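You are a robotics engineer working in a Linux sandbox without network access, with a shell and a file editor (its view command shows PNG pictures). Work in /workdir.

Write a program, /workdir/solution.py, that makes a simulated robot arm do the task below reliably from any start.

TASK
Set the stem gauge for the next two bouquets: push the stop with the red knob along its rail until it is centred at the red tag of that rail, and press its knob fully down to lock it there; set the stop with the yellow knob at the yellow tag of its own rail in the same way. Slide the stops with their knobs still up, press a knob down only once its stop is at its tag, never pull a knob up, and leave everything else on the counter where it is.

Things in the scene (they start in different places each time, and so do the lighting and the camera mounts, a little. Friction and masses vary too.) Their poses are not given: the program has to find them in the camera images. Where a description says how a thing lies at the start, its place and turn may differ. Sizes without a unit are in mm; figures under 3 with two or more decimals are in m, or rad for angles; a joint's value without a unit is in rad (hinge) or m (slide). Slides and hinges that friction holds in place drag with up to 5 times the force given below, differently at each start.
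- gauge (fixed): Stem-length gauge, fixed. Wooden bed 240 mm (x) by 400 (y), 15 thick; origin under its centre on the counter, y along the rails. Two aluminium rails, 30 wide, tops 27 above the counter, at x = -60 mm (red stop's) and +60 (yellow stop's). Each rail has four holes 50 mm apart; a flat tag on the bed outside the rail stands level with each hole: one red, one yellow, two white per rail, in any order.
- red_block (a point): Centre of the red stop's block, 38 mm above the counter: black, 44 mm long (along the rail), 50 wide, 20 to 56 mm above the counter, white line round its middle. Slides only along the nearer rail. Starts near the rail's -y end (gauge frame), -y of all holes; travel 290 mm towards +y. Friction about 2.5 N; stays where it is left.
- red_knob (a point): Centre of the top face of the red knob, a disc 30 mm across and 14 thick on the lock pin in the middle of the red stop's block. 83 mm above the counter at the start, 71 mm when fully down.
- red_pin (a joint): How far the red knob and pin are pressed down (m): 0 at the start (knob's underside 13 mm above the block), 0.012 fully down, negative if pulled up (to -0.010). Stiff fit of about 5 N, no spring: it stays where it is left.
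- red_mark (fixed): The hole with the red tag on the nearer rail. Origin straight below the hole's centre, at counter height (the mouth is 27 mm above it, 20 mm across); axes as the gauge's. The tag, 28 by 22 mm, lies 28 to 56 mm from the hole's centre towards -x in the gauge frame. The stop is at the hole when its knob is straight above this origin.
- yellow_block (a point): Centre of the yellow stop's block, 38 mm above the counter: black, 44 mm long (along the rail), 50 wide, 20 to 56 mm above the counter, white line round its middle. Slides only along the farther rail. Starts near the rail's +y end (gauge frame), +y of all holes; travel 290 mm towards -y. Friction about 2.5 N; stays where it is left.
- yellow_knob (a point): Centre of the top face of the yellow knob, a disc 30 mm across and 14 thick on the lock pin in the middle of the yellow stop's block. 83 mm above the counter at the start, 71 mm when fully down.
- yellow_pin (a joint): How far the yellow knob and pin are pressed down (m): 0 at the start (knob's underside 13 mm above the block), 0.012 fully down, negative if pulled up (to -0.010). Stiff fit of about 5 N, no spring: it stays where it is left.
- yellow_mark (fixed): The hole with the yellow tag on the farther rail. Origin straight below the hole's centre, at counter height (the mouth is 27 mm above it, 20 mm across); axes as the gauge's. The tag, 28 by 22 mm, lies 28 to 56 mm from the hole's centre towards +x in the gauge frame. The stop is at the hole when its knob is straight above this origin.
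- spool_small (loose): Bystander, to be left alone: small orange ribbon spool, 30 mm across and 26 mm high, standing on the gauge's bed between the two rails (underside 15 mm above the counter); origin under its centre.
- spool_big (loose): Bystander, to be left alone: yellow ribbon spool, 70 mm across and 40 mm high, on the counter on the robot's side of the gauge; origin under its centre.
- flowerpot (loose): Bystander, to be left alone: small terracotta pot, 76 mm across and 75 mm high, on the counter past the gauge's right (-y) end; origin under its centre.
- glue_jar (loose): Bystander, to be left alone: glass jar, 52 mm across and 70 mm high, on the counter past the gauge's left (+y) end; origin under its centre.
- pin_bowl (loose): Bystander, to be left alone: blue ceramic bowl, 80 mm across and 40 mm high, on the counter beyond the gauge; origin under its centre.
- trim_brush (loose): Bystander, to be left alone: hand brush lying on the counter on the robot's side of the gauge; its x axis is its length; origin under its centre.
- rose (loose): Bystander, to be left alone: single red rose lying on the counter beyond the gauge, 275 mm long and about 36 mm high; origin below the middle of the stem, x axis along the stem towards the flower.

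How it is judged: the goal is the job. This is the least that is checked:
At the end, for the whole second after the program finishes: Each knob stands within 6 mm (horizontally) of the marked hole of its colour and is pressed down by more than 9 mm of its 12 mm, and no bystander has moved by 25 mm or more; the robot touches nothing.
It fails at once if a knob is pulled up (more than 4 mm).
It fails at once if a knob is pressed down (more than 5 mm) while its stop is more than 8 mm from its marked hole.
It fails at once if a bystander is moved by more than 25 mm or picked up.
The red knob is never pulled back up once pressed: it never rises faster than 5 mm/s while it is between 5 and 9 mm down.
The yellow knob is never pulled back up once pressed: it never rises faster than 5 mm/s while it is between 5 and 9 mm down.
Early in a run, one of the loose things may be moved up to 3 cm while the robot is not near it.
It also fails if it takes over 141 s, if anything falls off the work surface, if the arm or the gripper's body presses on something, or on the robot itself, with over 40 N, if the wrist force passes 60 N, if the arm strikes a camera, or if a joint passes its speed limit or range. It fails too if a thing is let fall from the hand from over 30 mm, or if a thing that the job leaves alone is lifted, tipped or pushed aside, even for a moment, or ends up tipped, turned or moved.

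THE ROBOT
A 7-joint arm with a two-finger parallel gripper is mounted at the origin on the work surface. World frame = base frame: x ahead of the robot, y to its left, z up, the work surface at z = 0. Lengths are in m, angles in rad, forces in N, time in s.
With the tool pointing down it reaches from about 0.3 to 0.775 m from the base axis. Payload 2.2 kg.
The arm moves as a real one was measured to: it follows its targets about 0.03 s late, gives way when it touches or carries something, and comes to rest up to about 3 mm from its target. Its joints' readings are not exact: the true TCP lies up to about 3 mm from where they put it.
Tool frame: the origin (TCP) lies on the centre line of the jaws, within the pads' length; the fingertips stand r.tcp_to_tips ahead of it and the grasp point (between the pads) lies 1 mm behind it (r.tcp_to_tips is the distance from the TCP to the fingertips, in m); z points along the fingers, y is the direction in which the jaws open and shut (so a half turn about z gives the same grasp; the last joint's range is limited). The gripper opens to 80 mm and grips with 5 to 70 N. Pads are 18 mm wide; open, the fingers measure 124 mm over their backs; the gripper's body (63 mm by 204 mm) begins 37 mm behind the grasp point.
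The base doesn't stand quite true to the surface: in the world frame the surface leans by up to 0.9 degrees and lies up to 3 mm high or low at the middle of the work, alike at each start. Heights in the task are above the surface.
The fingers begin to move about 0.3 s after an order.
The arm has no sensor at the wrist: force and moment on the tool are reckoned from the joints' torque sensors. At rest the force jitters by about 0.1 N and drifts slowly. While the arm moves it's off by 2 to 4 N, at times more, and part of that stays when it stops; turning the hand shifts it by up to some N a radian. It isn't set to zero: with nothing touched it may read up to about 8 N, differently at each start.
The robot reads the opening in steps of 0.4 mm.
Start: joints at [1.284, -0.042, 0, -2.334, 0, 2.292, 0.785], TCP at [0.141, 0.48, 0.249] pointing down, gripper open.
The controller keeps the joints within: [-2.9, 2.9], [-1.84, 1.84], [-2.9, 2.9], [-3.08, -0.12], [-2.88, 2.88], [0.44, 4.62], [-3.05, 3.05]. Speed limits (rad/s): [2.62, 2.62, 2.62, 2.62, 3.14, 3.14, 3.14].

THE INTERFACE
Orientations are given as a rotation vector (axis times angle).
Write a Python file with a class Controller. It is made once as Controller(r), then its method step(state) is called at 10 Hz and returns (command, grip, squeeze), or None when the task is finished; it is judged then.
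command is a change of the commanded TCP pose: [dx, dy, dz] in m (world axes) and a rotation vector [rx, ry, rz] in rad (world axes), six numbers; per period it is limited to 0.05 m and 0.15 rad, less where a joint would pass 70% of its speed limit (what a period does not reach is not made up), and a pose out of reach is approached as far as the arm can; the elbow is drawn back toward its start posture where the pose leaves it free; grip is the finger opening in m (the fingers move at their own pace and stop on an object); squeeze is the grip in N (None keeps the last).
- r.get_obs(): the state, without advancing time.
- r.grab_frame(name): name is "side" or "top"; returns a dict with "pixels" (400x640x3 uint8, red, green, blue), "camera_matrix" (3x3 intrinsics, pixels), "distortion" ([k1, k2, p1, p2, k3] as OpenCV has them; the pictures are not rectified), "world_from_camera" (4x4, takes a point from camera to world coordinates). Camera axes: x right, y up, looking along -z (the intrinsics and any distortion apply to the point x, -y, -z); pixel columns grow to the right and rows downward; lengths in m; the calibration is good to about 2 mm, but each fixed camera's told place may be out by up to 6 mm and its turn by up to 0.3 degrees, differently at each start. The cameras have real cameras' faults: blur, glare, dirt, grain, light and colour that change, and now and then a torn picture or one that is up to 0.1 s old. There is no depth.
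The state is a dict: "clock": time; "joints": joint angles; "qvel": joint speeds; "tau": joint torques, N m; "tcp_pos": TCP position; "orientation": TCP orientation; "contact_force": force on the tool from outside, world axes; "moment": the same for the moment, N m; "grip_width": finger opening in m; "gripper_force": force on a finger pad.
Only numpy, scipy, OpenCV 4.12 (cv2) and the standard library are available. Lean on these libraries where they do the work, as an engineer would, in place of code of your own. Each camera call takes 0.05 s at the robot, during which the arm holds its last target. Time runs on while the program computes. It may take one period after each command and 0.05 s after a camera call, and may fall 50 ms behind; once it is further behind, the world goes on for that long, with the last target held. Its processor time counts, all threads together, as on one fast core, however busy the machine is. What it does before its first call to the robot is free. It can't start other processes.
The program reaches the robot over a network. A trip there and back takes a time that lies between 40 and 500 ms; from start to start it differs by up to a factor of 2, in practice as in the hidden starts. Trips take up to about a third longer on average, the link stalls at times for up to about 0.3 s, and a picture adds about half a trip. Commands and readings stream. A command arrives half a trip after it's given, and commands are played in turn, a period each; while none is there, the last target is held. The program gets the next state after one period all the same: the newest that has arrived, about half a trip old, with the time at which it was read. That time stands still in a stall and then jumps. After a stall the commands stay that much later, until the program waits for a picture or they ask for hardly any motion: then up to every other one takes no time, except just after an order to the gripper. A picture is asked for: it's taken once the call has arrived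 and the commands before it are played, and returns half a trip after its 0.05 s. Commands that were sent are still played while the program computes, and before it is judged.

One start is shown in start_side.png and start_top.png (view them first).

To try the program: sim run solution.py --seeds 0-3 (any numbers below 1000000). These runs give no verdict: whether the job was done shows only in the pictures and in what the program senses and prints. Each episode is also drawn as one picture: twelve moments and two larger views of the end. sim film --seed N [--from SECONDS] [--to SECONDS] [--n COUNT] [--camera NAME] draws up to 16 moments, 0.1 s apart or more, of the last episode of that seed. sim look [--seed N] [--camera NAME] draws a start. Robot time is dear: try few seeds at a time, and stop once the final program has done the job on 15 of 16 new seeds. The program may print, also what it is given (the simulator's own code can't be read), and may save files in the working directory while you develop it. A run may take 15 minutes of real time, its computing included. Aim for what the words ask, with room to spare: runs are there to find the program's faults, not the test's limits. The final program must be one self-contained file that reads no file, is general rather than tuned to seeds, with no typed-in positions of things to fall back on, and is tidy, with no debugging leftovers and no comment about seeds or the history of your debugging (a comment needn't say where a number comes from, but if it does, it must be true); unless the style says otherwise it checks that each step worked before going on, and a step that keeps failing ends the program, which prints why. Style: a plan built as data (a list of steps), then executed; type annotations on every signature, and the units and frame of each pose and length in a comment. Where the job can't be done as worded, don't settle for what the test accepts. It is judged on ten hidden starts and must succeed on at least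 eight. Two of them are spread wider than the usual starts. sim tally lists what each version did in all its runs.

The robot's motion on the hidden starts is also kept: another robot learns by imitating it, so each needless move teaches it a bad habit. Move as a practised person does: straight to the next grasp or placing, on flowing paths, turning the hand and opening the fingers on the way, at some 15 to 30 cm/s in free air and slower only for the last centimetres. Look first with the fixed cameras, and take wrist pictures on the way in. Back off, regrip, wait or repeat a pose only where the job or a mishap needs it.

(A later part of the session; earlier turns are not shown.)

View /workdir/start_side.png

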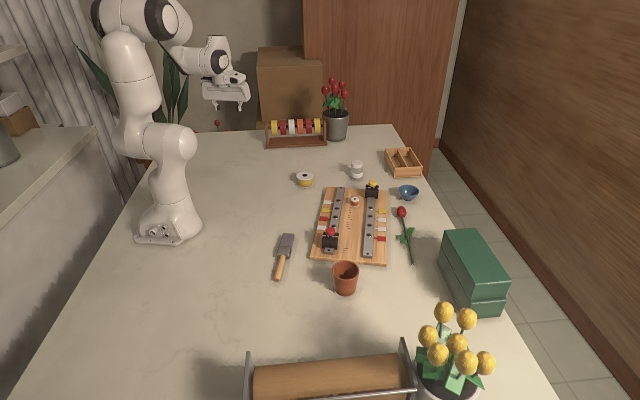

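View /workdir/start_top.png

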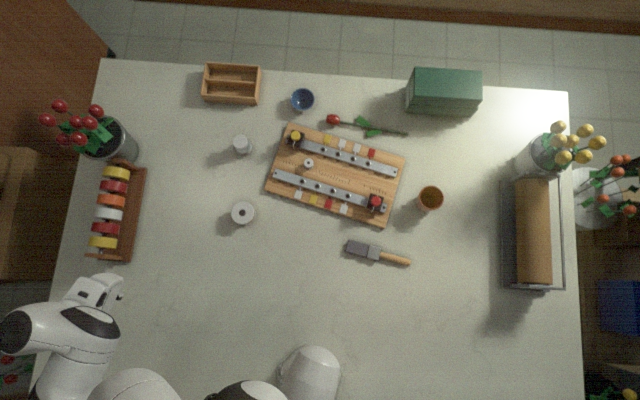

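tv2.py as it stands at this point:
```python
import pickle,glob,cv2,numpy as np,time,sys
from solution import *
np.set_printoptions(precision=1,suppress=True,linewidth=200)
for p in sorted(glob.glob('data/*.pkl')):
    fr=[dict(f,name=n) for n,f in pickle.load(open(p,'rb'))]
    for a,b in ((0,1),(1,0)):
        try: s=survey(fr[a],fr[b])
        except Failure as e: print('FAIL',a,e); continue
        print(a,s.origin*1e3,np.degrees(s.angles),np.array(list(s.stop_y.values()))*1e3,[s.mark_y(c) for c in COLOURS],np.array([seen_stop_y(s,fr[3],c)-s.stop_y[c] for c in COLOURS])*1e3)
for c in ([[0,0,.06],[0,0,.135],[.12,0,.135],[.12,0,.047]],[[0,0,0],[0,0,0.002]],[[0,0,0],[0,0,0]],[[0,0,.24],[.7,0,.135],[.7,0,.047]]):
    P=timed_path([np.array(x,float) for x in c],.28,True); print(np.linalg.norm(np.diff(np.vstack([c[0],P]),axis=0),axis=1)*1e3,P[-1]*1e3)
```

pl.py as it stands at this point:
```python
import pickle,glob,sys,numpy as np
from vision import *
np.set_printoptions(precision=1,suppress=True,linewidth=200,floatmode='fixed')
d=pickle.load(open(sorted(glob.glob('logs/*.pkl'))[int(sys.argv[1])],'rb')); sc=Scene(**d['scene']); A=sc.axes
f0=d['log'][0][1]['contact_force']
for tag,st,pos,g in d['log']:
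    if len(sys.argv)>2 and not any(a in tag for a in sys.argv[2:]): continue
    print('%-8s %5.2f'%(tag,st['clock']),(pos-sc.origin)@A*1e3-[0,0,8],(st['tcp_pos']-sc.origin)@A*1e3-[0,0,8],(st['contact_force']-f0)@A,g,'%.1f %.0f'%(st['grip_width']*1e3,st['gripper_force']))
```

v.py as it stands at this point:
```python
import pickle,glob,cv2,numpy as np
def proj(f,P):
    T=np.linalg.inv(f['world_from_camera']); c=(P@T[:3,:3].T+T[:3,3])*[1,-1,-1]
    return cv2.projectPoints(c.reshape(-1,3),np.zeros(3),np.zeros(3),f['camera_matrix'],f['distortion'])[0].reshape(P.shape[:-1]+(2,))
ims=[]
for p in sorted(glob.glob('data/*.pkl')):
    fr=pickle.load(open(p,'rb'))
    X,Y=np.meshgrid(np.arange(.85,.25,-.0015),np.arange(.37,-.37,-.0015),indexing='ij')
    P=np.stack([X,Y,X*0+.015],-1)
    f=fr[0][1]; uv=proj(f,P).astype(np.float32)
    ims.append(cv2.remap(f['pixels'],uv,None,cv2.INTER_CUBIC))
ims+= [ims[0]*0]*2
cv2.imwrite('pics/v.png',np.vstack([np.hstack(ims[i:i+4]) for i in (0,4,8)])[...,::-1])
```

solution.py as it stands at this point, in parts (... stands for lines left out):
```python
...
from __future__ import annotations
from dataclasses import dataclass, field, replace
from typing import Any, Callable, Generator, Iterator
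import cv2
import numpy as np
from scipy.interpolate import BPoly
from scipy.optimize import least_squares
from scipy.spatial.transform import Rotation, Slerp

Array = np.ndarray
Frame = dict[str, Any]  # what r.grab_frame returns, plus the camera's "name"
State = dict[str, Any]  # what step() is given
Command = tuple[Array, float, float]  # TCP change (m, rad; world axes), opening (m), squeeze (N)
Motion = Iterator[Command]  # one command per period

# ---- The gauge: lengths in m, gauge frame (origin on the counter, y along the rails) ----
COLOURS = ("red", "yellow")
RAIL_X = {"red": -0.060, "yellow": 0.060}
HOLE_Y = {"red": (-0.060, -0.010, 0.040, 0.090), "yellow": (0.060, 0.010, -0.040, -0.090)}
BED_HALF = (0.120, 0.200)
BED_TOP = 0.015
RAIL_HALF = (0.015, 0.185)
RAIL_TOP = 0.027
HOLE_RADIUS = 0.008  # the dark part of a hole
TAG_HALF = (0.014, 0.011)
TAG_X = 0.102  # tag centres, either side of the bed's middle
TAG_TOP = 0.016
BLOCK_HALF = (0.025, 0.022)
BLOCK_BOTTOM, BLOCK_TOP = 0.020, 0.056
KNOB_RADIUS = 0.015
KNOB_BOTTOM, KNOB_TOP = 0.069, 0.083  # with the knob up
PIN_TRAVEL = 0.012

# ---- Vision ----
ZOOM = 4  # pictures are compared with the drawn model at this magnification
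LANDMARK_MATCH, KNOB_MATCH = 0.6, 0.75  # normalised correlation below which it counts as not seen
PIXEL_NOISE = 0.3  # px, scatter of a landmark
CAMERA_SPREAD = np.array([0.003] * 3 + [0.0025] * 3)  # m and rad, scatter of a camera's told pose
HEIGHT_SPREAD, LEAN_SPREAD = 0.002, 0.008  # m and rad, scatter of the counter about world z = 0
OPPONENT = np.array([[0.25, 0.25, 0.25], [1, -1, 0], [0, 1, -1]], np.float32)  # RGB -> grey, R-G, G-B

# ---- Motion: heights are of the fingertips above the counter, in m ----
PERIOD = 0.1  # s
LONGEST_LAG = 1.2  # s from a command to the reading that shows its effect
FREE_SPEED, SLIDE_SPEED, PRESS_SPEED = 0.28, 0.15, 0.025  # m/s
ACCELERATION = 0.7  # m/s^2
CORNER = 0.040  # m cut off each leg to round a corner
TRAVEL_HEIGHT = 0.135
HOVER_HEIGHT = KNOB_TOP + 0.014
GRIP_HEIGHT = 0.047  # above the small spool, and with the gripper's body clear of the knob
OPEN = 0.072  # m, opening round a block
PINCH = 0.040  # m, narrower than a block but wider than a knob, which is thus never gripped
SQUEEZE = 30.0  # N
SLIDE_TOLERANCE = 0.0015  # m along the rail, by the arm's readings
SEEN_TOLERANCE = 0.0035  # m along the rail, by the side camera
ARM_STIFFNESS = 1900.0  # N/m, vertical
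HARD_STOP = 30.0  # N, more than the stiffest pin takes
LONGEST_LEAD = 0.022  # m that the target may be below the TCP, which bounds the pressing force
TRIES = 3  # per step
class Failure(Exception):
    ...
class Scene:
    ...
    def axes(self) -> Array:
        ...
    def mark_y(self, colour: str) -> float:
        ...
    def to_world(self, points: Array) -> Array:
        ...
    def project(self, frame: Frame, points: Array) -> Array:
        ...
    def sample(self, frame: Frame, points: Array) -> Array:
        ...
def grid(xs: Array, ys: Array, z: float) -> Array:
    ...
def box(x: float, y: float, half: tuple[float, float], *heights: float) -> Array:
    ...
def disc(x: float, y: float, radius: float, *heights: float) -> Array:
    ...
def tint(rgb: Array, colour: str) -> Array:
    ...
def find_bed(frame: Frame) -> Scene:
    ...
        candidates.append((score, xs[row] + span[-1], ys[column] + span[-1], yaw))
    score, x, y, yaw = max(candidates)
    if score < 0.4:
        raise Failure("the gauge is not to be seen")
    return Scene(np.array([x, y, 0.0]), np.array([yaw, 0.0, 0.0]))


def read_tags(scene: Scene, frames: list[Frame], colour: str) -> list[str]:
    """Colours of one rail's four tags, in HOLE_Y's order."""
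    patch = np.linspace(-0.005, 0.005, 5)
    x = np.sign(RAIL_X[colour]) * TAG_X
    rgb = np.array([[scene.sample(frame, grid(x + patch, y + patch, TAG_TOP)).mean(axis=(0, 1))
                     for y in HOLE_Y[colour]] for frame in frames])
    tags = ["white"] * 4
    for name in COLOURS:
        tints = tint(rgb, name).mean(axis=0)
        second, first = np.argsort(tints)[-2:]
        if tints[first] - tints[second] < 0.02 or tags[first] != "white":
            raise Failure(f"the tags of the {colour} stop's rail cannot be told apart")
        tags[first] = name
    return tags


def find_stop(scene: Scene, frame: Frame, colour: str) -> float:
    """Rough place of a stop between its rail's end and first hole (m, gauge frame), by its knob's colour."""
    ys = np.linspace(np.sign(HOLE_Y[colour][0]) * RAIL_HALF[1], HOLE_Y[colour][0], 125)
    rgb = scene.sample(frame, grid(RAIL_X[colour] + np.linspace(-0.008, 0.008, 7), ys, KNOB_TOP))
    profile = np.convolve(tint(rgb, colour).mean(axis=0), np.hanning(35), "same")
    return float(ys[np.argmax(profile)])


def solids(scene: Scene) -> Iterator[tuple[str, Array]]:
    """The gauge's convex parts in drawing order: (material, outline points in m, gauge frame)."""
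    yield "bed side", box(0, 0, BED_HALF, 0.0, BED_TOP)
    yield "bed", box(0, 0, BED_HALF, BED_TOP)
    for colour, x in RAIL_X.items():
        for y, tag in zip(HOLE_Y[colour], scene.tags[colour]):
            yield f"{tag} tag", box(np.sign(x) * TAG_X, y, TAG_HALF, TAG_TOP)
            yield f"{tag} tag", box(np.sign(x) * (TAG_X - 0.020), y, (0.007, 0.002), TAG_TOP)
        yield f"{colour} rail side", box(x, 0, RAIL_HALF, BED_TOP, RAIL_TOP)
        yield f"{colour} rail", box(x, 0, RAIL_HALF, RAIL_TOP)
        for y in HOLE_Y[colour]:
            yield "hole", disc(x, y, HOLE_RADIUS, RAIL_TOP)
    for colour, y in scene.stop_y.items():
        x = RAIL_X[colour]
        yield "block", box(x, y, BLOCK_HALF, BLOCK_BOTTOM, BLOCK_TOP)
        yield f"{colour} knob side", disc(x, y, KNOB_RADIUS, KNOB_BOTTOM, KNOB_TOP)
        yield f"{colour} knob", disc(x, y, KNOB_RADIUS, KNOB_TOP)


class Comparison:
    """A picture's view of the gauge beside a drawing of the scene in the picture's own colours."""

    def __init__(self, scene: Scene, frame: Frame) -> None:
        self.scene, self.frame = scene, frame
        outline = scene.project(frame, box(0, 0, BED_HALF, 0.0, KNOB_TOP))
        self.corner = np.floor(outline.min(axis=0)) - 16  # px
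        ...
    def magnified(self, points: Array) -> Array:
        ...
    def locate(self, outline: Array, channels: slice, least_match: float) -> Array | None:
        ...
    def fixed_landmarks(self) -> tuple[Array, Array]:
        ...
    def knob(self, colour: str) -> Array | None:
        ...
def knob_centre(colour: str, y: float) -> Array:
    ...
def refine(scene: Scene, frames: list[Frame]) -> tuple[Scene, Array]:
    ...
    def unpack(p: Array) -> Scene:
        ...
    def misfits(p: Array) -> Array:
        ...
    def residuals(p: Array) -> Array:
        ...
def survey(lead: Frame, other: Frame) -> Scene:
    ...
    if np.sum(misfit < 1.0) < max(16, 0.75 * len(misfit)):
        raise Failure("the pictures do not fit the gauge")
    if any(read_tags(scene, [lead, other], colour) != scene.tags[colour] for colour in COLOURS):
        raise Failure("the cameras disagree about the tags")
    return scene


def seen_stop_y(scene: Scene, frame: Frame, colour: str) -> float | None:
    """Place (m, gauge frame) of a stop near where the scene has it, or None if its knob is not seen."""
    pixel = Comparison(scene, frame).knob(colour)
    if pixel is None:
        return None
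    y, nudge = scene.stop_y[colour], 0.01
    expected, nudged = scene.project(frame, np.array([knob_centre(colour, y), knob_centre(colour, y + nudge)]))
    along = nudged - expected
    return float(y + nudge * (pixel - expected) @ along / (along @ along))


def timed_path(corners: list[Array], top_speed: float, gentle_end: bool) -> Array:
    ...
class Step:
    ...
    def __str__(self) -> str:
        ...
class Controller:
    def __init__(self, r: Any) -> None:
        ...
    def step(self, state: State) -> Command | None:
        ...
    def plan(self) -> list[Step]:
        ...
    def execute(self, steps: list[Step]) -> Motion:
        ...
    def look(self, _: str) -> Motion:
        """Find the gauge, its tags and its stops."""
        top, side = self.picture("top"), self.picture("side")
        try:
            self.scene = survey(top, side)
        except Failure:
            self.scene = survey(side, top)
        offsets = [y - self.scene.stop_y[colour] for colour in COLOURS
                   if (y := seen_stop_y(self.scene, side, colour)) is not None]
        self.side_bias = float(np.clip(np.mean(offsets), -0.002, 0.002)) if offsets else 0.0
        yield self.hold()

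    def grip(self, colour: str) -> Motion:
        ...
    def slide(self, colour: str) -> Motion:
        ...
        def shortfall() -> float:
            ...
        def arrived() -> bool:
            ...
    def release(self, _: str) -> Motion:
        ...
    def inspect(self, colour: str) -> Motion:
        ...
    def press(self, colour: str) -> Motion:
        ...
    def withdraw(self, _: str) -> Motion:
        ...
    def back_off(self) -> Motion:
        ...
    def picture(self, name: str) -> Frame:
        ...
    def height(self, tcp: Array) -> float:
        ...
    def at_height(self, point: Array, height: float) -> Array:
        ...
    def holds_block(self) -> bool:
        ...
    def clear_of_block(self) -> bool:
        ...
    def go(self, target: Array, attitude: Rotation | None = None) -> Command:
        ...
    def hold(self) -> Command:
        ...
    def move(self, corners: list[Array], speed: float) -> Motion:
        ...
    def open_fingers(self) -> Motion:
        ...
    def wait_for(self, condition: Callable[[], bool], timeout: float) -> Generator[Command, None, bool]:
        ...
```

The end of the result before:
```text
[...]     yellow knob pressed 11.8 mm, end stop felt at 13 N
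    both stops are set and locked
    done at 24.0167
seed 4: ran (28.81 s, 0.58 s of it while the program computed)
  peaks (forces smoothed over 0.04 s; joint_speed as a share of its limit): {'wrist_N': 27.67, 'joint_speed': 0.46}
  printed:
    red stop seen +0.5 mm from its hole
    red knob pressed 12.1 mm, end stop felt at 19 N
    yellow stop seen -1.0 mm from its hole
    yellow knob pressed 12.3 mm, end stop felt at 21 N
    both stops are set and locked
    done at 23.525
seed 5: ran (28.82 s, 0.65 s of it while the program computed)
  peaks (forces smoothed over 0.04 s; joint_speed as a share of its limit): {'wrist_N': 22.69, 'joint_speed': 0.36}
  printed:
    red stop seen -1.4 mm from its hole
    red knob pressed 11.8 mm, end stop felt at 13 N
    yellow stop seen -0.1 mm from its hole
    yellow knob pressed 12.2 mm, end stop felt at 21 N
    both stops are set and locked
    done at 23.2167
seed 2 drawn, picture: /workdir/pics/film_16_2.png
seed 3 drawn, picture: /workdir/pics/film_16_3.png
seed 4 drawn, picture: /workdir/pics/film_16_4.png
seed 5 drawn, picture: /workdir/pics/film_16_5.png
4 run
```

```bash
cd /workdir; python3 - <<'E'
s=open('solution.py').read()
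a=s.index('def read_tags'); b=s.index('def solids')
s=s[:a]+s[a:b].replace("def find_stop(scene: Scene, frame: Frame,","def find_stop(scene: Scene, frames: list[Frame],").replace('''    rgb = scene.sample(frame, grid(RAIL_X[colour] + np.linspace(-0.008, 0.008, 7), ys, KNOB_TOP))
    profile = np.convolve(tint(rgb, colour).mean(axis=0), np.hanning(35), "same")
''','''    strip = grid(RAIL_X[colour] + np.linspace(-0.008, 0.008, 7), ys, KNOB_TOP - 0.003)
    tints = np.array([tint(scene.sample(frame, strip), colour) for frame in frames])
    profile = np.convolve(tints.mean(axis=(0, 1)), np.hanning(35), "same")
''')+s[b:]
a=s.index('class Comparison'); b=s.index('def seen_stop_y')
s=s[:a]+'''def best_shift(seen: Array, drawn: Array, least_match: float) -> Array | None:
    """Shift (px) of a drawn patch from the middle of a larger seen one, or None if it is not found there."""
    scores = cv2.matchTemplate(seen, drawn, cv2.TM_CCOEFF_NORMED)
    _, score, _, (column, row) = cv2.minMaxLoc(scores)
    reach = len(scores) // 2
    if score < least_match or max(abs(column - reach), abs(row - reach)) == reach:
        return None
    peak = [(line[0] - line[2]) / (2 * (line[0] - 2 * line[1] + line[2]) - 1e-9)
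            for line in (scores[row, column - 1:column + 2], scores[row - 1:row + 2, column])]
    return (np.array([column, row]) + peak - reach) / ZOOM


class Comparison:
    """A picture's view of the gauge beside a drawing of the scene in the picture's own colours."""

    def __init__(self, scene: Scene, frame: Frame) -> None:
        self.scene, self.frame = scene, frame
        outline = scene.project(frame, box(0, 0, BED_HALF, 0.0, KNOB_TOP))
        self.corner = np.floor(outline.min(axis=0)) - 16  # px
        size = np.ceil(outline.max(axis=0) + 16 - self.corner).astype(int) * ZOOM
        magnify = np.c_[ZOOM * np.eye(2), -ZOOM * self.corner]
        seen = cv2.warpAffine(frame["pixels"], magnify, tuple(size), flags=cv2.INTER_CUBIC,
                              borderMode=cv2.BORDER_REPLICATE)
        labels = np.zeros(seen.shape[:2], np.uint8)
        materials = {"counter": 0}
        for material, points in solids(scene):
            hull = cv2.convexHull(np.round(self.magnified(points) * 16).astype(np.int32))
            cv2.fillConvexPoly(labels, hull, materials.setdefault(material, len(materials)), shift=4)
        palette = np.array([cv2.mean(seen, cv2.compare(labels, label, cv2.CMP_EQ))[:3]
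                            for label in materials.values()], np.float32)
        self.seen = cv2.transform(seen.astype(np.float32), OPPONENT)
        self.drawn = cv2.GaussianBlur((palette @ OPPONENT.T)[labels], (0, 0), 0.7 * ZOOM)

    def magnified(self, points: Array) -> Array:
        """Magnified pixels at which points (m, gauge frame) are drawn."""
        return (self.scene.project(self.frame, points) - self.corner) * ZOOM

    def shift(self, outline: Array, reach: int, channels: slice, least_match: float) -> Array | None:
        """How far (px, up to reach) the part within an outline (m, gauge frame) is seen from where it is drawn."""
        corners = self.magnified(outline)
        left, top = np.round(corners.min(axis=0)).astype(int) - 2 * ZOOM
        right, bottom = np.round(corners.max(axis=0)).astype(int) + 2 * ZOOM + 1
        margin = reach * ZOOM
        return best_shift(self.seen[top - margin:bottom + margin, left - margin:right + margin, channels],
                          self.drawn[top:bottom, left:right, channels], least_match)

    def whole_bed(self) -> list[Landmark]:
        """The bed's corners, roughly, by a wide search for the bed as a whole."""
        corners = box(0, 0, BED_HALF, BED_TOP)
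        shift = self.shift(corners, 10, slice(0, 3), BED_MATCH)
        return [] if shift is None else list(zip(corners, self.scene.project(self.frame, corners) + shift))

    def details(self) -> list[Landmark]:
        """Those of the bed's corners, tags and holes that are seen."""
        outlines = [box(x, y, (0.012, 0.012), z) for x, y, z in box(0, 0, BED_HALF, BED_TOP)]
        for colour, x in RAIL_X.items():
            outlines += [box(np.sign(x) * TAG_X, y, TAG_HALF, TAG_TOP) for y in HOLE_Y[colour]]
            outlines += [box(x, y, (0.012, 0.010), RAIL_TOP) for y in HOLE_Y[colour]]
        return [(outline.mean(axis=0), self.scene.project(self.frame, outline.mean(axis=0)) + shift)
                for outline in outlines if (shift := self.shift(outline, 4, slice(0, 3), DETAIL_MATCH)) is not None]

    def knob(self, colour: str) -> Array | None:
        """Pixel of a knob's centre; found by hue alone, so that shadows and the hand matter little."""
        outline = disc(RAIL_X[colour], self.scene.stop_y[colour], KNOB_RADIUS, KNOB_BOTTOM, KNOB_TOP)
        shift = self.shift(outline, 4, slice(1, 3), KNOB_MATCH)
        return None if shift is None else self.scene.project(self.frame, outline.mean(axis=0)) + shift


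def knob_centre(colour: str, y: float) -> Array:
    """Centre of a raised knob whose stop is at y; m, gauge frame."""
    return np.array([RAIL_X[colour], y, (KNOB_BOTTOM + KNOB_TOP) / 2])


def refine(scene: Scene, frames: list[Frame], find: Callable[[Comparison], list[Landmark]],
           verify: bool = False) -> Scene:
    """Adjust the gauge, the stops known so far and the cameras to the landmarks that `find` gives."""
    views = [Comparison(scene, frame) for frame in frames]
    landmarks = [(view.frame, *map(np.array, zip(*found))) for view in views if (found := find(view))]
    knobs = [(view.frame, colour, pixel) for view in views for colour in scene.stop_y
             if (pixel := view.knob(colour)) is not None]
    if not landmarks or {colour for _, colour, _ in knobs} != set(scene.stop_y):
        raise Failure("the gauge or one of its knobs is not seen clearly")

    def unpack(p: Array) -> Scene:
        return replace(scene, origin=p[:3], angles=p[3:6], camera_error={"top": p[6:12], "side": p[12:18]},
                       stop_y=dict(zip(scene.stop_y, p[18:])))

    def misfits(p: Array) -> Array:
        """Of the landmarks, then of the knobs; px."""
        trial = unpack(p)
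        return np.vstack([trial.project(frame, points) - pixels for frame, points, pixels in landmarks]
                         + [trial.project(frame, knob_centre(colour, trial.stop_y[colour])) - pixel
                            for frame, colour, pixel in knobs])

    def departures(p: Array) -> Array:
        """Of the counter and the cameras from their told poses, in units of the usual scatter."""
        return np.r_[p[2] / HEIGHT_SPREAD, p[4:6] / LEAN_SPREAD, p[6:18] / np.tile(CAMERA_SPREAD, 2)]

    start = np.r_[scene.origin, scene.angles, np.zeros(12), list(scene.stop_y.values())]
    best = least_squares(lambda p: np.r_[misfits(p).ravel() / PIXEL_NOISE, departures(p)], start,
                         loss="soft_l1", x_scale=0.003, ftol=1e-4, max_nfev=25).x
    if verify:
        fits = np.linalg.norm(misfits(best), axis=1) < 1.0
        if fits.sum() < max(16, 0.8 * len(fits)) or not fits[-len(knobs):].all() or np.abs(departures(best)).max() > 4:
            raise Failure("the pictures do not fit the gauge")
    return unpack(best)


def survey(frames: list[Frame]) -> Scene:
    """The whole scene from a picture of each camera; the search starts in the first."""
    scene = replace(find_bed(frames[0]), tags={colour: ["white"] * 4 for colour in COLOURS})
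    scene = refine(scene, frames, Comparison.whole_bed)
    scene = refine(scene, frames, Comparison.details)
    scene = replace(scene, tags={colour: read_tags(scene, frames, colour) for colour in COLOURS},
                    stop_y={colour: find_stop(scene, frames, colour) for colour in COLOURS})
    scene = refine(scene, frames, Comparison.details)
    return refine(scene, frames, Comparison.details, verify=True)


'''+s[b:]
s=s.replace("LANDMARK_MATCH, KNOB_MATCH = 0.6, 0.75  # normalised correlation below which it counts as not seen","BED_MATCH, DETAIL_MATCH, KNOB_MATCH = 0.3, 0.6, 0.75  # least correlation for a thing to count as seen")
s=s.replace("Command = tuple","Landmark = tuple[Array, Array]  # a point (m, gauge frame) and the pixel at which it is seen\nCommand = tuple")
s=s.replace("survey(top, side)","survey([top, side])").replace("survey(side, top)","survey([side, top])")
open('solution.py','w').write(s)
E
cat > stress.py <<'E'
import pickle,glob,cv2,numpy as np,time,sys
from multiprocessing import Pool
from solution import *
cv2.setNumThreads(1)
np.set_printoptions(precision=1,suppress=True,linewidth=200)
def unit(r): v=r.normal(size=3); return v/np.linalg.norm(v)
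def spoil(f,kind,r,sc):
    f=dict(f); im=f['pixels'].astype(np.float32); c=sc.project(f,np.array([r.uniform(-.12,.12),r.uniform(-.16,.16),.03]))
    yy,xx=np.mgrid[:400,:640]
    if kind=='calib':
        T=f['world_from_camera'].copy(); T[:3,3]+=unit(r)*.005; T[:3,:3]=Rotation.from_rotvec(unit(r)*np.radians(.25)).as_matrix()@T[:3,:3]; f['world_from_camera']=T
    if kind in('glare','dirt'):
        w=np.exp(-((xx-c[0])**2+(yy-c[1])**2)/2/r.uniform(12,40)**2)[...,None]*r.uniform(.6,.9); im=im*(1-w)+w*(255 if kind=='glare' else 60)
    if kind=='tear' and r.random()<.7: im[int(c[1]):]=np.roll(im[int(c[1]):],r.choice([-12,-5,-2,2,4,9]),1)
    if kind=='blur': im=cv2.GaussianBlur(im,(0,0),1.4)*.6+r.normal(size=im.shape)*6
    f['pixels']=im.clip(0,255).astype(np.uint8); return f
def job(p):
    d=pickle.load(open(p,'rb')); d=d['frames'] if isinstance(d,dict) else d
    fr=[dict(f,name=n) for n,f in d[:2]]; r=np.random.default_rng(1)
    t=time.process_time(); ref=survey(fr); t=time.process_time()-t; out=[]
    for kind in ['sidelead','calib','calib','glare','glare','dirt','dirt','tear','tear','tear','blur']:
        g=[spoil(f,kind,r,ref) for f in fr]
        try:
            try: s=survey(g[::-1] if kind=='sidelead' else g)
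            except Failure: s=survey(g[::-1])
        except Failure as e: out.append((kind,str(e))); continue
        out.append((kind,max(abs((s.mark_y(c)-s.stop_y[c])-(ref.mark_y(c)-ref.stop_y[c])) for c in COLOURS)*1e3,np.linalg.norm(s.origin-ref.origin)*1e3,(s.origin-ref.origin)[2]*1e3))
    return t,out
res=Pool(4).map(job,sorted(glob.glob(sys.argv[1])))
print([round(t,2) for t,_ in res])
for k in dict.fromkeys(o[0] for o in res[0][1]):
    o=[x for _,oo in res for x in oo if x[0]==k]; ok=np.array([x[1:] for x in o if len(x)>2])
    print(k,len(ok),'/',len(o),'worst slide err',np.sort(ok[:,0])[-3:],'origin',np.sort(ok[:,1])[-3:],'z',np.abs(ok[:,2]).max().round(1),[x[1] for x in o if len(x)==2])
E
OMP_NUM_THREADS=1 OPENBLAS_NUM_THREADS=1 python3 stress.py 'data/*.pkl'
cat > fin.py <<'E'
import pickle,glob,cv2,numpy as np,sys
import solution as S
from solution import *
rows=[]
for p in sorted(glob.glob('logs/*.pkl'))[-int(sys.argv[1]):]:
    d=pickle.load(open(p,'rb')); sc=Scene(**d['scene']); sc=replace(sc,stop_y={c:sc.mark_y(c) for c in COLOURS})
    top,side=d['frames'][-2][1],d['frames'][-1][1]
    S.KNOB_TOP,S.KNOB_BOTTOM=.071,.057
    print(['%.1f'%((seen_stop_y(sc,f,c) or 9)*1e3-sc.mark_y(c)*1e3) for f in (top,side) for c in COLOURS])
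    row=[]
    for f in (d['frames'][0][1],top,d['frames'][2][1],side):
        c=sc.project(f,np.array([0,0,.04])).astype(int); row.append(cv2.resize(f['pixels'][c[1]-55:c[1]+55,c[0]-75:c[0]+75],None,fx=3,fy=3,interpolation=cv2.INTER_CUBIC))
    rows.append(np.hstack(row))
cv2.imwrite('pics/v.png',np.vstack(rows)[...,::-1])
E
python3 fin.py 4; python3 pl.py -1 | tail -n +30 | head -150
```

View /workdir/pics/v.png

```text
[0.75, 0.86, 0.83, 0.79, 0.77, 0.72, 0.71, 0.77, 0.85, 0.78]
sidelead 10 / 10 worst slide err [0.1 0.1 0.1] origin [0.1 0.2 0.2] z 0.0 []
calib 20 / 20 worst slide err [0.3 0.4 0.5] origin [5.2 5.4 6.3] z 1.6 []
glare 18 / 20 worst slide err [1.5 1.6 3.5] origin [4.4 4.8 6.8] z 5.2 ['the gauge is not to be seen', "the tags of the red stop's rail cannot be told apart"]
dirt 18 / 20 worst slide err [1.5 1.6 2.8] origin [2.5 3.  3.6] z 1.6 ["the tags of the red stop's rail cannot be told apart", 'the pictures do not fit the gauge']
tear 13 / 30 worst slide err [0.9 3.2 5.6] origin [ 7.7  8.1 17.3] z 0.6 ['the pictures do not fit the gauge', 'the pictures do not fit the gauge', 'the gauge or one of its knobs is not seen clearly', 'the pictures do not fit the gauge', 'the pictures do not fit the gauge', 'the gauge or one of its knobs is not seen clearly', 'the gauge or one of its knobs is not seen clearly', 'the gauge or one of its knobs is not seen clearly', 'the pictures do not fit the gauge', 'the pictures do not fit the gauge', "the tags of the yellow stop's rail cannot be told apart", 'the pictures do not fit the gauge', "the tags of the red stop's rail cannot be told apart", "the tags of the yellow stop's rail cannot be told apart", 'the pictures do not fit the gauge', 'the gauge or one of its knobs is not seen clearly', 'the gauge or one of its knobs is not seen clearly']
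blur 6 / 10 worst slide err [0.6 0.8 1.8] origin [1.9 2.4 2.5] z 1.3 ['the pictures do not fit the gauge', 'the gauge or one of its knobs is not seen clearly', 'the gauge or one of its knobs is not seen clearly', 'the pictures do not fit the gauge']
['0.0', '0.5', '-1.3', '-1.2']
['1.5', '0.4', '-1.1', '-0.8']
['-0.6', '1.0', '-1.3', '0.0']
['-0.1', '0.5', '-1.8', '-1.4']
grip      4.33 [-86.0 -83.5 141.3] [-177.5   46.9  163.5] [ 2.7 -0.7  0.3] 0.072 71.9 0
grip      4.43 [ -74.2 -100.3  136.6] [-172.9   41.3  162.8] [-1.0  6.7  0.8] 0.072 71.9 0
grip      4.53 [ -66.4 -111.3  127.7] [-155.7   10.9  159.5] [ 1.5 -0.3 -0.1] 0.072 71.9 0
grip      4.62 [ -61.7 -117.9  114.2] [-139.4  -14.6  155.3] [ 1.3 -1.2  0.3] 0.072 71.9 0
grip      4.70 [ -60.0 -120.3   97.2] [-126.4  -28.5  151.8] [0.2 1.6 0.3] 0.072 71.9 0
grip      4.83 [ -60.0 -120.3   82.3] [-105.8  -56.7  146.5] [0.9 2.1 0.7] 0.072 71.9 0
grip      4.92 [ -60.0 -120.3   70.3] [-91.9 -79.0 143.3] [1.4 1.8 0.7] 0.072 71.9 0
grip      5.03 [ -60.0 -120.3   61.4] [-77.3 -99.5 139.0] [1.4 0.9 0.3] 0.072 71.9 0
grip      5.12 [ -60.0 -120.3   54.8] [ -69.1 -109.9  132.5] [1.0 0.9 0.4] 0.072 71.9 0
grip      5.22 [ -60.0 -120.3   49.8] [ -64.7 -115.9  121.6] [2.0 0.6 1.4] 0.04 71.9 0
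grip      5.30 [ -60.0 -120.3   47.0] [ -62.2 -119.5  108.4] [2.0 0.1 2.1] 0.04 71.9 0
grip      5.43 [ -60.0 -120.3   47.0] [ -61.6 -120.2   84.4] [0.8 1.7 0.4] 0.04 71.9 0
grip      5.53 [ -60.0 -120.3   47.0] [ -61.6 -119.3   72.3] [1.3 0.1 0.3] 0.04 71.9 0
grip      5.61 [ -60.0 -120.3   47.0] [ -61.3 -119.1   65.0] [ 0.9  1.1 -0.1] 0.04 71.9 0
grip      5.72 [ -60.0 -120.3   47.0] [ -61.2 -119.8   57.2] [1.1 0.8 0.8] 0.04 71.9 0
grip      5.83 [ -60.0 -120.3   47.0] [ -61.0 -119.6   51.6] [1.1 0.6 0.5] 0.04 71.9 0
grip      5.92 [ -60.0 -120.3   47.0] [ -60.9 -119.3   47.7] [0.8 0.5 0.4] 0.04 71.9 0
grip      6.03 [ -60.0 -120.3   47.0] [ -60.6 -119.6   46.5] [0.8 0.7 0.3] 0.04 71.9 0
grip      6.12 [ -60.0 -120.3   47.0] [ -60.1 -120.0   46.5] [ 1.1  0.5 -0.1] 0.04 66.0 0
grip      6.23 [ -60.0 -120.3   47.0] [ -59.7 -119.8   46.7] [ 4.9  0.9 -3.1] 0.04 55.3 4
slide     6.33 [ -60.0 -117.1   47.0] [ -57.1 -119.6   47.1] [10.4 -1.4 -7.2] 0.04 49.8 30
slide     6.40 [ -60.0 -107.7   47.0] [ -57.0 -119.6   47.1] [ 6.1 -0.8 -1.2] 0.04 49.8 30
slide     6.53 [-60.0 -93.6  47.0] [ -57.0 -119.6   47.1] [ 4.8 -0.4 -0.3] 0.04 49.8 30
slide     6.63 [-60.0 -79.4  47.0] [ -57.0 -119.6   47.1] [ 4.6 -0.4 -0.1] 0.04 49.8 30
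slide     6.72 [-60.0 -65.2  47.0] [ -57.0 -119.6   47.1] [ 4.7 -0.4 -0.4] 0.04 49.8 30
slide     6.83 [-60.0 -50.9  47.0] [ -57.0 -119.6   47.1] [ 4.8 -0.3 -0.1] 0.04 49.8 30
slide     6.92 [-60.0 -36.7  47.0] [ -57.0 -119.4   47.1] [ 5.1 -3.6 -0.4] 0.04 49.8 30
slide     7.03 [-60.0 -22.6  47.0] [ -56.9 -114.8   47.1] [ 4.1 -5.5  0.2] 0.04 49.8 30
slide     7.12 [-60.0 -13.2  47.0] [ -57.0 -101.4   47.1] [ 5.2 -4.8 -0.6] 0.04 49.8 30
slide     7.23 [-60.0 -10.0  47.0] [-57.1 -82.9  47.1] [ 4.8 -2.8 -0.2] 0.04 49.8 30
slide     7.33 [-60.0 -10.0  47.0] [-57.1 -68.0  47.1] [ 5.3 -2.6 -0.4] 0.04 49.8 30
slide     7.42 [-60.0 -10.0  47.0] [-57.2 -56.1  47.1] [ 4.0 -3.8 -0.8] 0.04 49.8 30
slide     7.52 [-60.0 -10.0  47.0] [-57.2 -43.7  47.1] [ 2.9 -4.1 -1.2] 0.04 49.8 30
slide     7.62 [-60.0 -10.0  47.0] [-57.3 -29.0  47.1] [ 4.3 -3.8 -1.1] 0.04 49.8 30
slide     7.73 [-60.0 -10.0  47.0] [-57.3 -14.3  47.1] [ 4.6 -1.7 -0.9] 0.04 49.8 30
slide     7.83 [-60.0 -10.0  47.0] [-57.4  -9.2  47.1] [ 5.9 -1.1 -1.6] 0.04 49.8 30
slide     7.92 [-60.0 -10.0  47.0] [-57.4  -9.2  47.1] [ 5.9  0.6 -1.4] 0.04 49.8 30
slide     8.03 [-60.0 -10.0  47.0] [-57.3  -9.2  47.1] [ 5.7  1.1 -1.5] 0.04 49.8 30
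slide     8.13 [-60.0 -10.0  47.0] [-57.3  -9.1  47.2] [ 5.7  1.1 -1.6] 0.04 49.8 30
slide     8.22 [-60.0 -10.0  47.0] [-57.3  -9.1  47.2] [ 5.6  1.2 -1.4] 0.04 49.8 30
slide     8.32 [-60.0 -10.0  47.0] [-57.3  -9.1  47.2] [ 5.6  1.2 -1.4] 0.04 49.8 30
slide     8.43 [-60.0 -10.0  47.0] [-57.3  -9.1  47.2] [ 5.5  1.1 -1.3] 0.04 49.8 30
slide     8.52 [-60.0 -10.0  47.0] [-57.3  -9.1  47.2] [ 5.5  1.3 -1.4] 0.04 49.8 30
slide     8.62 [-60.0 -10.2  47.0] [-57.3  -9.1  47.2] [ 5.8  1.3 -1.4] 0.04 49.8 30
slide     8.72 [-60.0 -10.2  47.0] [-57.3  -9.1  47.2] [ 5.6  1.3 -1.5] 0.04 49.8 30
slide     8.82 [-60.0 -10.2  47.0] [-57.3  -9.1  47.2] [ 5.7  1.0 -1.4] 0.04 49.8 30
slide     8.93 [-60.0 -10.2  47.0] [-57.3  -9.1  47.2] [ 5.6  1.1 -1.4] 0.04 49.8 30
slide     9.03 [-60.0 -10.2  47.0] [-57.3  -9.1  47.2] [ 5.5  1.3 -1.4] 0.04 49.8 30
slide     9.13 [-60.0 -10.2  47.0] [-57.3  -9.1  47.2] [ 5.8  1.3 -1.4] 0.04 49.8 30
slide     9.22 [-60.0 -10.2  47.0] [-57.3  -9.1  47.2] [ 5.9  1.3 -1.0] 0.04 49.8 30
slide     9.33 [-60.0 -10.2  47.0] [-57.3  -9.1  47.2] [ 5.9  1.5 -1.3] 0.04 49.8 30
slide     9.43 [-60.0 -10.2  47.0] [-57.3  -9.1  47.2] [ 5.7  1.5 -1.1] 0.04 49.8 30
slide     9.53 [-60.0 -10.2  47.0] [-57.3  -9.1  47.2] [ 5.7  1.5 -1.1] 0.04 49.8 30
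slide     9.62 [-60.0 -10.2  47.0] [-57.3  -9.0  47.2] [ 5.6  1.5 -1.1] 0.04 49.8 30
slide     9.73 [-60.0 -10.2  47.0] [-57.3  -9.0  47.2] [ 5.6  1.3 -1.2] 0.04 49.8 30
release   9.83 [-60.0 -10.2  47.0] [-57.3  -9.0  47.2] [ 5.6  1.4 -1.3] 0.064 49.8 30
release   9.93 [-60.0 -10.2  47.0] [-57.3  -9.0  47.2] [ 5.7  1.6 -1.2] 0.064 49.8 30
release  10.02 [-60.0 -10.2  47.0] [-57.3  -9.0  47.2] [ 5.7  1.3 -1.4] 0.064 49.8 30
release  10.12 [-60.0 -10.2  47.0] [-57.3  -9.0  47.2] [ 5.6  1.4 -1.2] 0.064 49.8 30
release  10.22 [-60.0 -10.2  47.0] [-57.3  -9.0  47.2] [ 5.6  1.4 -1.2] 0.064 49.8 30
release  10.32 [-60.0 -10.2  47.0] [-57.3  -9.0  47.2] [ 5.8  1.3 -1.3] 0.064 49.8 30
release  10.43 [-60.0 -10.2  47.0] [-57.3  -9.0  47.2] [ 5.4  1.4 -1.2] 0.064 49.8 30
release  10.50 [-60.0 -10.2  47.0] [-57.3  -9.0  47.2] [ 5.5  1.3 -1.4] 0.064 49.8 30
release  10.62 [-60.0 -10.2  47.0] [-57.3  -9.0  47.2] [ 5.5  1.4 -1.2] 0.064 49.8 30
release  10.72 [-59.8 -10.2  49.8] [-59.1  -9.6  46.5] [ 1.7  0.8 -1.2] 0.064 56.1 0
release  10.82 [-59.4 -10.0  58.1] [-59.9 -10.1  46.2] [ 2.0  0.6 -0.9] 0.064 62.4 0
release  10.93 [-58.6  -9.6  72.0] [-59.6  -9.7  46.7] [ 1.5  1.3 -0.9] 0.064 64.0 0
release  11.01 [-57.9  -9.3  85.9] [-59.5  -9.5  46.8] [ 1.3  1.3 -0.9] 0.0 64.0 0
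release  11.13 [-57.4  -9.1  94.2] [-59.6  -9.7  46.7] [ 1.3  1.3 -0.7] 0.0 64.0 0
release  11.22 [-57.3  -9.0  97.0] [-59.6  -9.8  46.7] [ 1.3  1.2 -0.6] 0.0 64.0 0
inspect  11.31 [-57.3  -9.0  97.0] [-59.3  -9.7  47.3] [ 1.2  1.3 -1.3] 0.0 64.0 0
press    12.12 [-57.3  -9.0  97.0] [-57.5  -8.4  97.5] [ 2.3  0.9 -0.2] 0.0 38.3 0
press    12.19 [-57.3  -9.0  97.0] [-57.5  -8.4  97.5] [ 2.3  0.8 -0.2] 0.0 31.6 0
press    12.32 [-57.3  -9.0  94.5] [-57.5  -8.4  97.5] [ 2.5  0.8 -0.1] 0.0 18.2 0
press    12.40 [-57.3  -9.0  92.0] [-57.5  -8.4  97.5] [2.6 0.8 0.0] 0.0 10.7 0
press    12.52 [-57.3  -9.0  89.5] [-57.5  -8.3  97.5] [ 2.4  1.0 -0.3] 0.0 1.6 0
press    12.62 [-57.3  -9.0  87.0] [-57.5  -8.4  97.4] [ 2.3  1.0 -0.0] 0.0 0.4 0
press    12.72 [-57.3  -9.0  84.5] [-57.6  -8.4  97.2] [2.2 0.9 0.4] 0.0 0.4 0
press    12.82 [-57.3  -9.0  82.0] [-57.8  -8.3  94.6] [2.2 0.5 0.6] 0.0 0.4 0
press    12.91 [-57.3  -9.0  79.5] [-58.0  -8.3  91.6] [1.4 0.5 0.3] 0.0 0.4 0
press    13.03 [-57.3  -9.0  77.0] [-58.1  -8.4  88.5] [1.3 0.3 0.8] 0.0 0.4 0
press    13.10 [-57.3  -9.0  74.5] [-58.2  -8.3  87.0] [1.0 0.6 0.9] 0.0 0.4 0
press    13.22 [-57.3  -9.0  72.0] [-58.2  -8.3  84.3] [1.2 1.0 1.7] 0.0 0.4 0
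press    13.32 [-57.3  -9.0  69.5] [-58.1  -8.3  82.7] [-2.8  1.8  9.2] 0.0 0.4 4
press    13.42 [-57.3  -9.0  67.0] [-58.1  -8.3  82.7] [-3.3  1.7 12.4] 0.0 0.4 5
press    13.52 [-57.3  -9.0  64.5] [-58.2  -8.3  82.1] [-2.9  1.3 13.6] 0.0 0.4 6
press    13.62 [-57.3  -9.0  62.0] [-58.2  -8.3  79.5] [-2.4  1.3 13.6] 0.0 0.4 6
press    13.71 [-57.3  -9.0  59.5] [-58.2  -8.3  76.6] [-2.5  2.0 12.9] 0.0 0.4 6
press    13.82 [-57.3  -9.0  59.3] [-58.2  -8.3  73.6] [-2.2  1.4 12.5] 0.0 0.4 6
press    13.93 [-57.3  -9.0  59.3] [-58.2  -8.3  71.4] [-1.8  1.7 12.7] 0.0 0.4 6
grip     14.01 [-57.3  -9.0  62.6] [-58.2  -8.3  70.7] [-5.4  1.5 18.8] 0.072 0.4 9
grip     14.12 [-57.3  -9.0  72.4] [-58.2  -8.3  70.6] [-6.9  1.6 24.3] 0.072 0.4 12
grip     14.22 [-57.3  -9.0  88.6] [-58.2  -8.3  70.5] [-7.1  1.7 26.5] 0.072 0.4 13
grip     14.32 [-56.7  -8.4 108.2] [-58.2  -8.3  70.5] [-7.3  1.8 26.6] 0.072 0.4 13
grip     14.42 [-52.9  -4.3 121.8] [-58.2  -8.3  70.6] [-7.7  2.0 25.5] 0.072 0.4 12
grip     14.53 [-45.8   3.4 130.4] [-58.1  -8.3  70.9] [-1.5  1.7  6.2] 0.072 0.4 3
grip     14.62 [-34.5  15.6 134.7] [-56.6  -8.4  74.7] [ 1.5  1.4 -2.3] 0.072 0.4 0
grip     14.71 [-20.0  31.3 135.0] [-54.8  -8.4  89.2] [ 1.5  0.4 -2.6] 0.072 3.2 0
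grip     14.79 [ -2.1  50.7 135.0] [-53.8  -7.8 110.8] [ 1.4 -0.6  0.7] 0.072 10.7 0
grip     14.93 [ 16.3  70.5 135.0] [-51.0  -1.6 131.5] [ 0.8 -1.5  1.5] 0.072 23.7 0
grip     15.02 [ 33.1  88.7 135.0] [-43.8   7.6 134.2] [-0.2 -2.2 -0.3] 0.072 32.8 0
grip     15.11 [ 45.5 102.1 132.1] [-32.0  20.7 135.8] [ 0.5 -1.6 -0.0] 0.072 41.9 0
grip     15.22 [ 53.6 110.8 124.5] [-15.0  39.5 136.4] [-0.1 -0.2 -0.3] 0.072 52.9 0
grip     15.32 [ 58.4 116.1 112.0] [  4.8  61.3 135.7] [ 0.5 -0.5  0.2] 0.072 63.6 0
grip     15.43 [ 60.0 117.8  95.7] [ 23.1  81.4 135.1] [0.7 0.4 0.8] 0.072 70.7 0
grip     15.53 [ 60.0 117.8  81.2] [ 38.6  98.1 134.5] [1.9 0.2 0.4] 0.072 71.9 0
grip     15.61 [ 60.0 117.8  69.7] [ 47.6 107.4 131.4] [1.4 1.1 1.9] 0.072 71.9 0
grip     15.72 [ 60.0 117.8  61.0] [ 54.4 114.3 121.3] [1.0 0.4 2.2] 0.072 71.9 0
grip     15.82 [ 60.0 117.8  54.6] [ 57.9 117.8 106.6] [0.5 0.4 2.0] 0.072 71.9 0
grip     15.93 [ 60.0 117.8  49.7] [ 58.8 119.0  87.7] [1.9 0.3 0.4] 0.04 71.9 0
grip     16.02 [ 60.0 117.8  47.0] [ 58.5 118.2  74.4] [ 1.0 -0.1 -0.3] 0.04 71.9 0
grip     16.12 [ 60.0 117.8  47.0] [ 58.7 117.9  65.0] [1.1 0.6 0.0] 0.04 71.9 0
grip     16.21 [ 60.0 117.8  47.0] [ 58.9 118.3  59.0] [-0.6  0.2  0.1] 0.04 71.9 0
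grip     16.31 [ 60.0 117.8  47.0] [ 58.9 118.4  53.2] [ 0.1 -0.8 -0.2] 0.04 71.9 0
grip     16.43 [ 60.0 117.8  47.0] [ 59.0 118.1  48.0] [ 0.1 -0.5  0.8] 0.04 71.9 0
grip     16.51 [ 60.0 117.8  47.0] [ 59.2 118.1  46.4] [0.7 0.2 0.7] 0.04 71.9 0
grip     16.62 [ 60.0 117.8  47.0] [ 59.8 118.3  46.9] [0.9 0.4 0.7] 0.04 68.7 0
grip     16.71 [ 60.0 117.8  47.0] [ 60.0 118.3  47.1] [0.9 0.5 0.9] 0.04 60.4 0
slide    16.82 [ 60.0 114.3  47.0] [ 62.7 118.2  47.0] [-4.4 -0.4 10.0] 0.04 49.8 30
slide    16.93 [ 60.0 103.8  47.0] [ 62.5 118.2  47.0] [ 4.7  0.1 -1.4] 0.04 49.8 30
slide    16.99 [60.0 88.9 47.0] [ 62.5 118.2  47.0] [ 4.5  0.1 -1.1] 0.04 49.8 30
slide    17.12 [60.0 73.9 47.0] [ 62.5 118.2  47.0] [ 4.3 -0.1 -0.8] 0.04 49.8 30
slide    17.23 [60.0 58.9 47.0] [ 62.5 118.1  47.0] [ 4.2  2.6 -1.1] 0.04 49.8 30
slide    17.31 [60.0 43.9 47.0] [ 62.5 116.1  47.0] [3.3 5.4 0.2] 0.04 49.8 30
slide    17.43 [60.0 28.9 47.0] [ 62.6 102.5  47.0] [ 4.3  6.4 -0.7] 0.04 49.8 30
slide    17.52 [60.0 13.9 47.0] [62.7 83.8 47.0] [ 3.5  5.5 -0.8] 0.04 49.8 30
slide    17.62 [60.0 -1.1 47.0] [62.7 67.0 47.0] [ 3.8  4.4 -0.9] 0.04 49.8 30
slide    17.73 [ 60.0 -16.1  47.0] [62.8 53.8 47.0] [ 4.5  5.3 -1.3] 0.04 49.8 30
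slide    17.79 [ 60.0 -31.1  47.0] [62.8 44.8 47.0] [ 4.8  5.8 -0.7] 0.04 49.8 30
slide    17.93 [ 60.0 -46.1  47.0] [62.9 24.2 47.0] [ 4.7  4.8 -1.0] 0.04 49.8 30
slide    18.01 [ 60.0 -61.1  47.0] [63.0 11.1 47.1] [ 7.6  3.7 -4.2] 0.04 49.8 30
slide    18.12 [ 60.0 -76.0  47.0] [63.0 -4.8 47.1] [11.4  4.9 -3.6] 0.04 49.8 30
slide    18.23 [ 60.0 -86.5  47.0] [ 63.0 -20.5  47.1] [ 9.6  4.7 -3.7] 0.04 49.8 30
slide    18.31 [ 60.0 -90.0  47.0] [ 63.1 -33.0  47.1] [10.7  4.5 -4.3] 0.04 49.8 30
slide    18.41 [ 60.0 -90.0  47.0] [ 63.2 -48.1  47.1] [10.2  4.1 -3.0] 0.04 49.8 30
slide    18.51 [ 60.0 -90.0  47.0] [ 63.2 -63.1  47.1] [10.3  3.9 -3.7] 0.04 49.8 30
slide    18.62 [ 60.0 -90.0  47.0] [ 63.3 -78.4  47.1] [ 9.9  2.8 -4.1] 0.04 49.8 30
slide    18.72 [ 60.0 -90.0  47.0] [ 63.4 -87.9  47.1] [ 9.2  2.5 -3.8] 0.04 49.8 30
release  18.82 [ 60.0 -90.0  47.0] [ 63.4 -89.6  47.1] [ 9.1  0.6 -3.4] 0.064 49.8 30
release  18.92 [ 60.0 -90.0  47.0] [ 63.4 -89.6  47.1] [ 8.9 -0.1 -3.4] 0.064 49.8 30
release  19.02 [ 60.0 -90.0  47.0] [ 63.4 -89.6  47.1] [ 8.8 -0.1 -3.3] 0.064 49.8 30
release  19.12 [ 60.0 -90.0  47.0] [ 63.4 -89.6  47.1] [ 8.9  0.0 -3.1] 0.064 49.8 30
release  19.22 [ 60.0 -90.0  47.0] [ 63.4 -89.6  47.1] [ 8.9 -0.1 -3.1] 0.064 49.8 30
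release  19.32 [ 60.0 -90.0  47.0] [ 63.4 -89.6  47.1] [ 8.9  0.1 -3.3] 0.064 49.8 30
release  19.41 [ 60.0 -90.0  47.0] [ 63.4 -89.6  47.1] [ 9.0  0.0 -3.2] 0.064 49.8 30
release  19.52 [ 60.2 -90.0  49.8] [ 62.0 -89.4  46.6] [1.4 1.5 0.5] 0.064 53.3 0
release  19.62 [ 60.7 -89.9  58.1] [ 60.4 -89.2  46.1] [1.3 1.7 0.2] 0.064 62.0 0
release  19.73 [ 61.7 -89.8  72.0] [ 60.6 -89.2  46.6] [1.2 1.4 0.4] 0.064 63.6 0
release  19.82 [ 62.6 -89.7  85.9] [ 60.7 -89.2  46.6] [0.9 1.6 0.0] 0.0 64.0 0
release  19.92 [ 63.2 -89.7  94.2] [ 60.8 -89.2  47.0] [ 0.6  1.9 -0.2] 0.0 64.0 0
```

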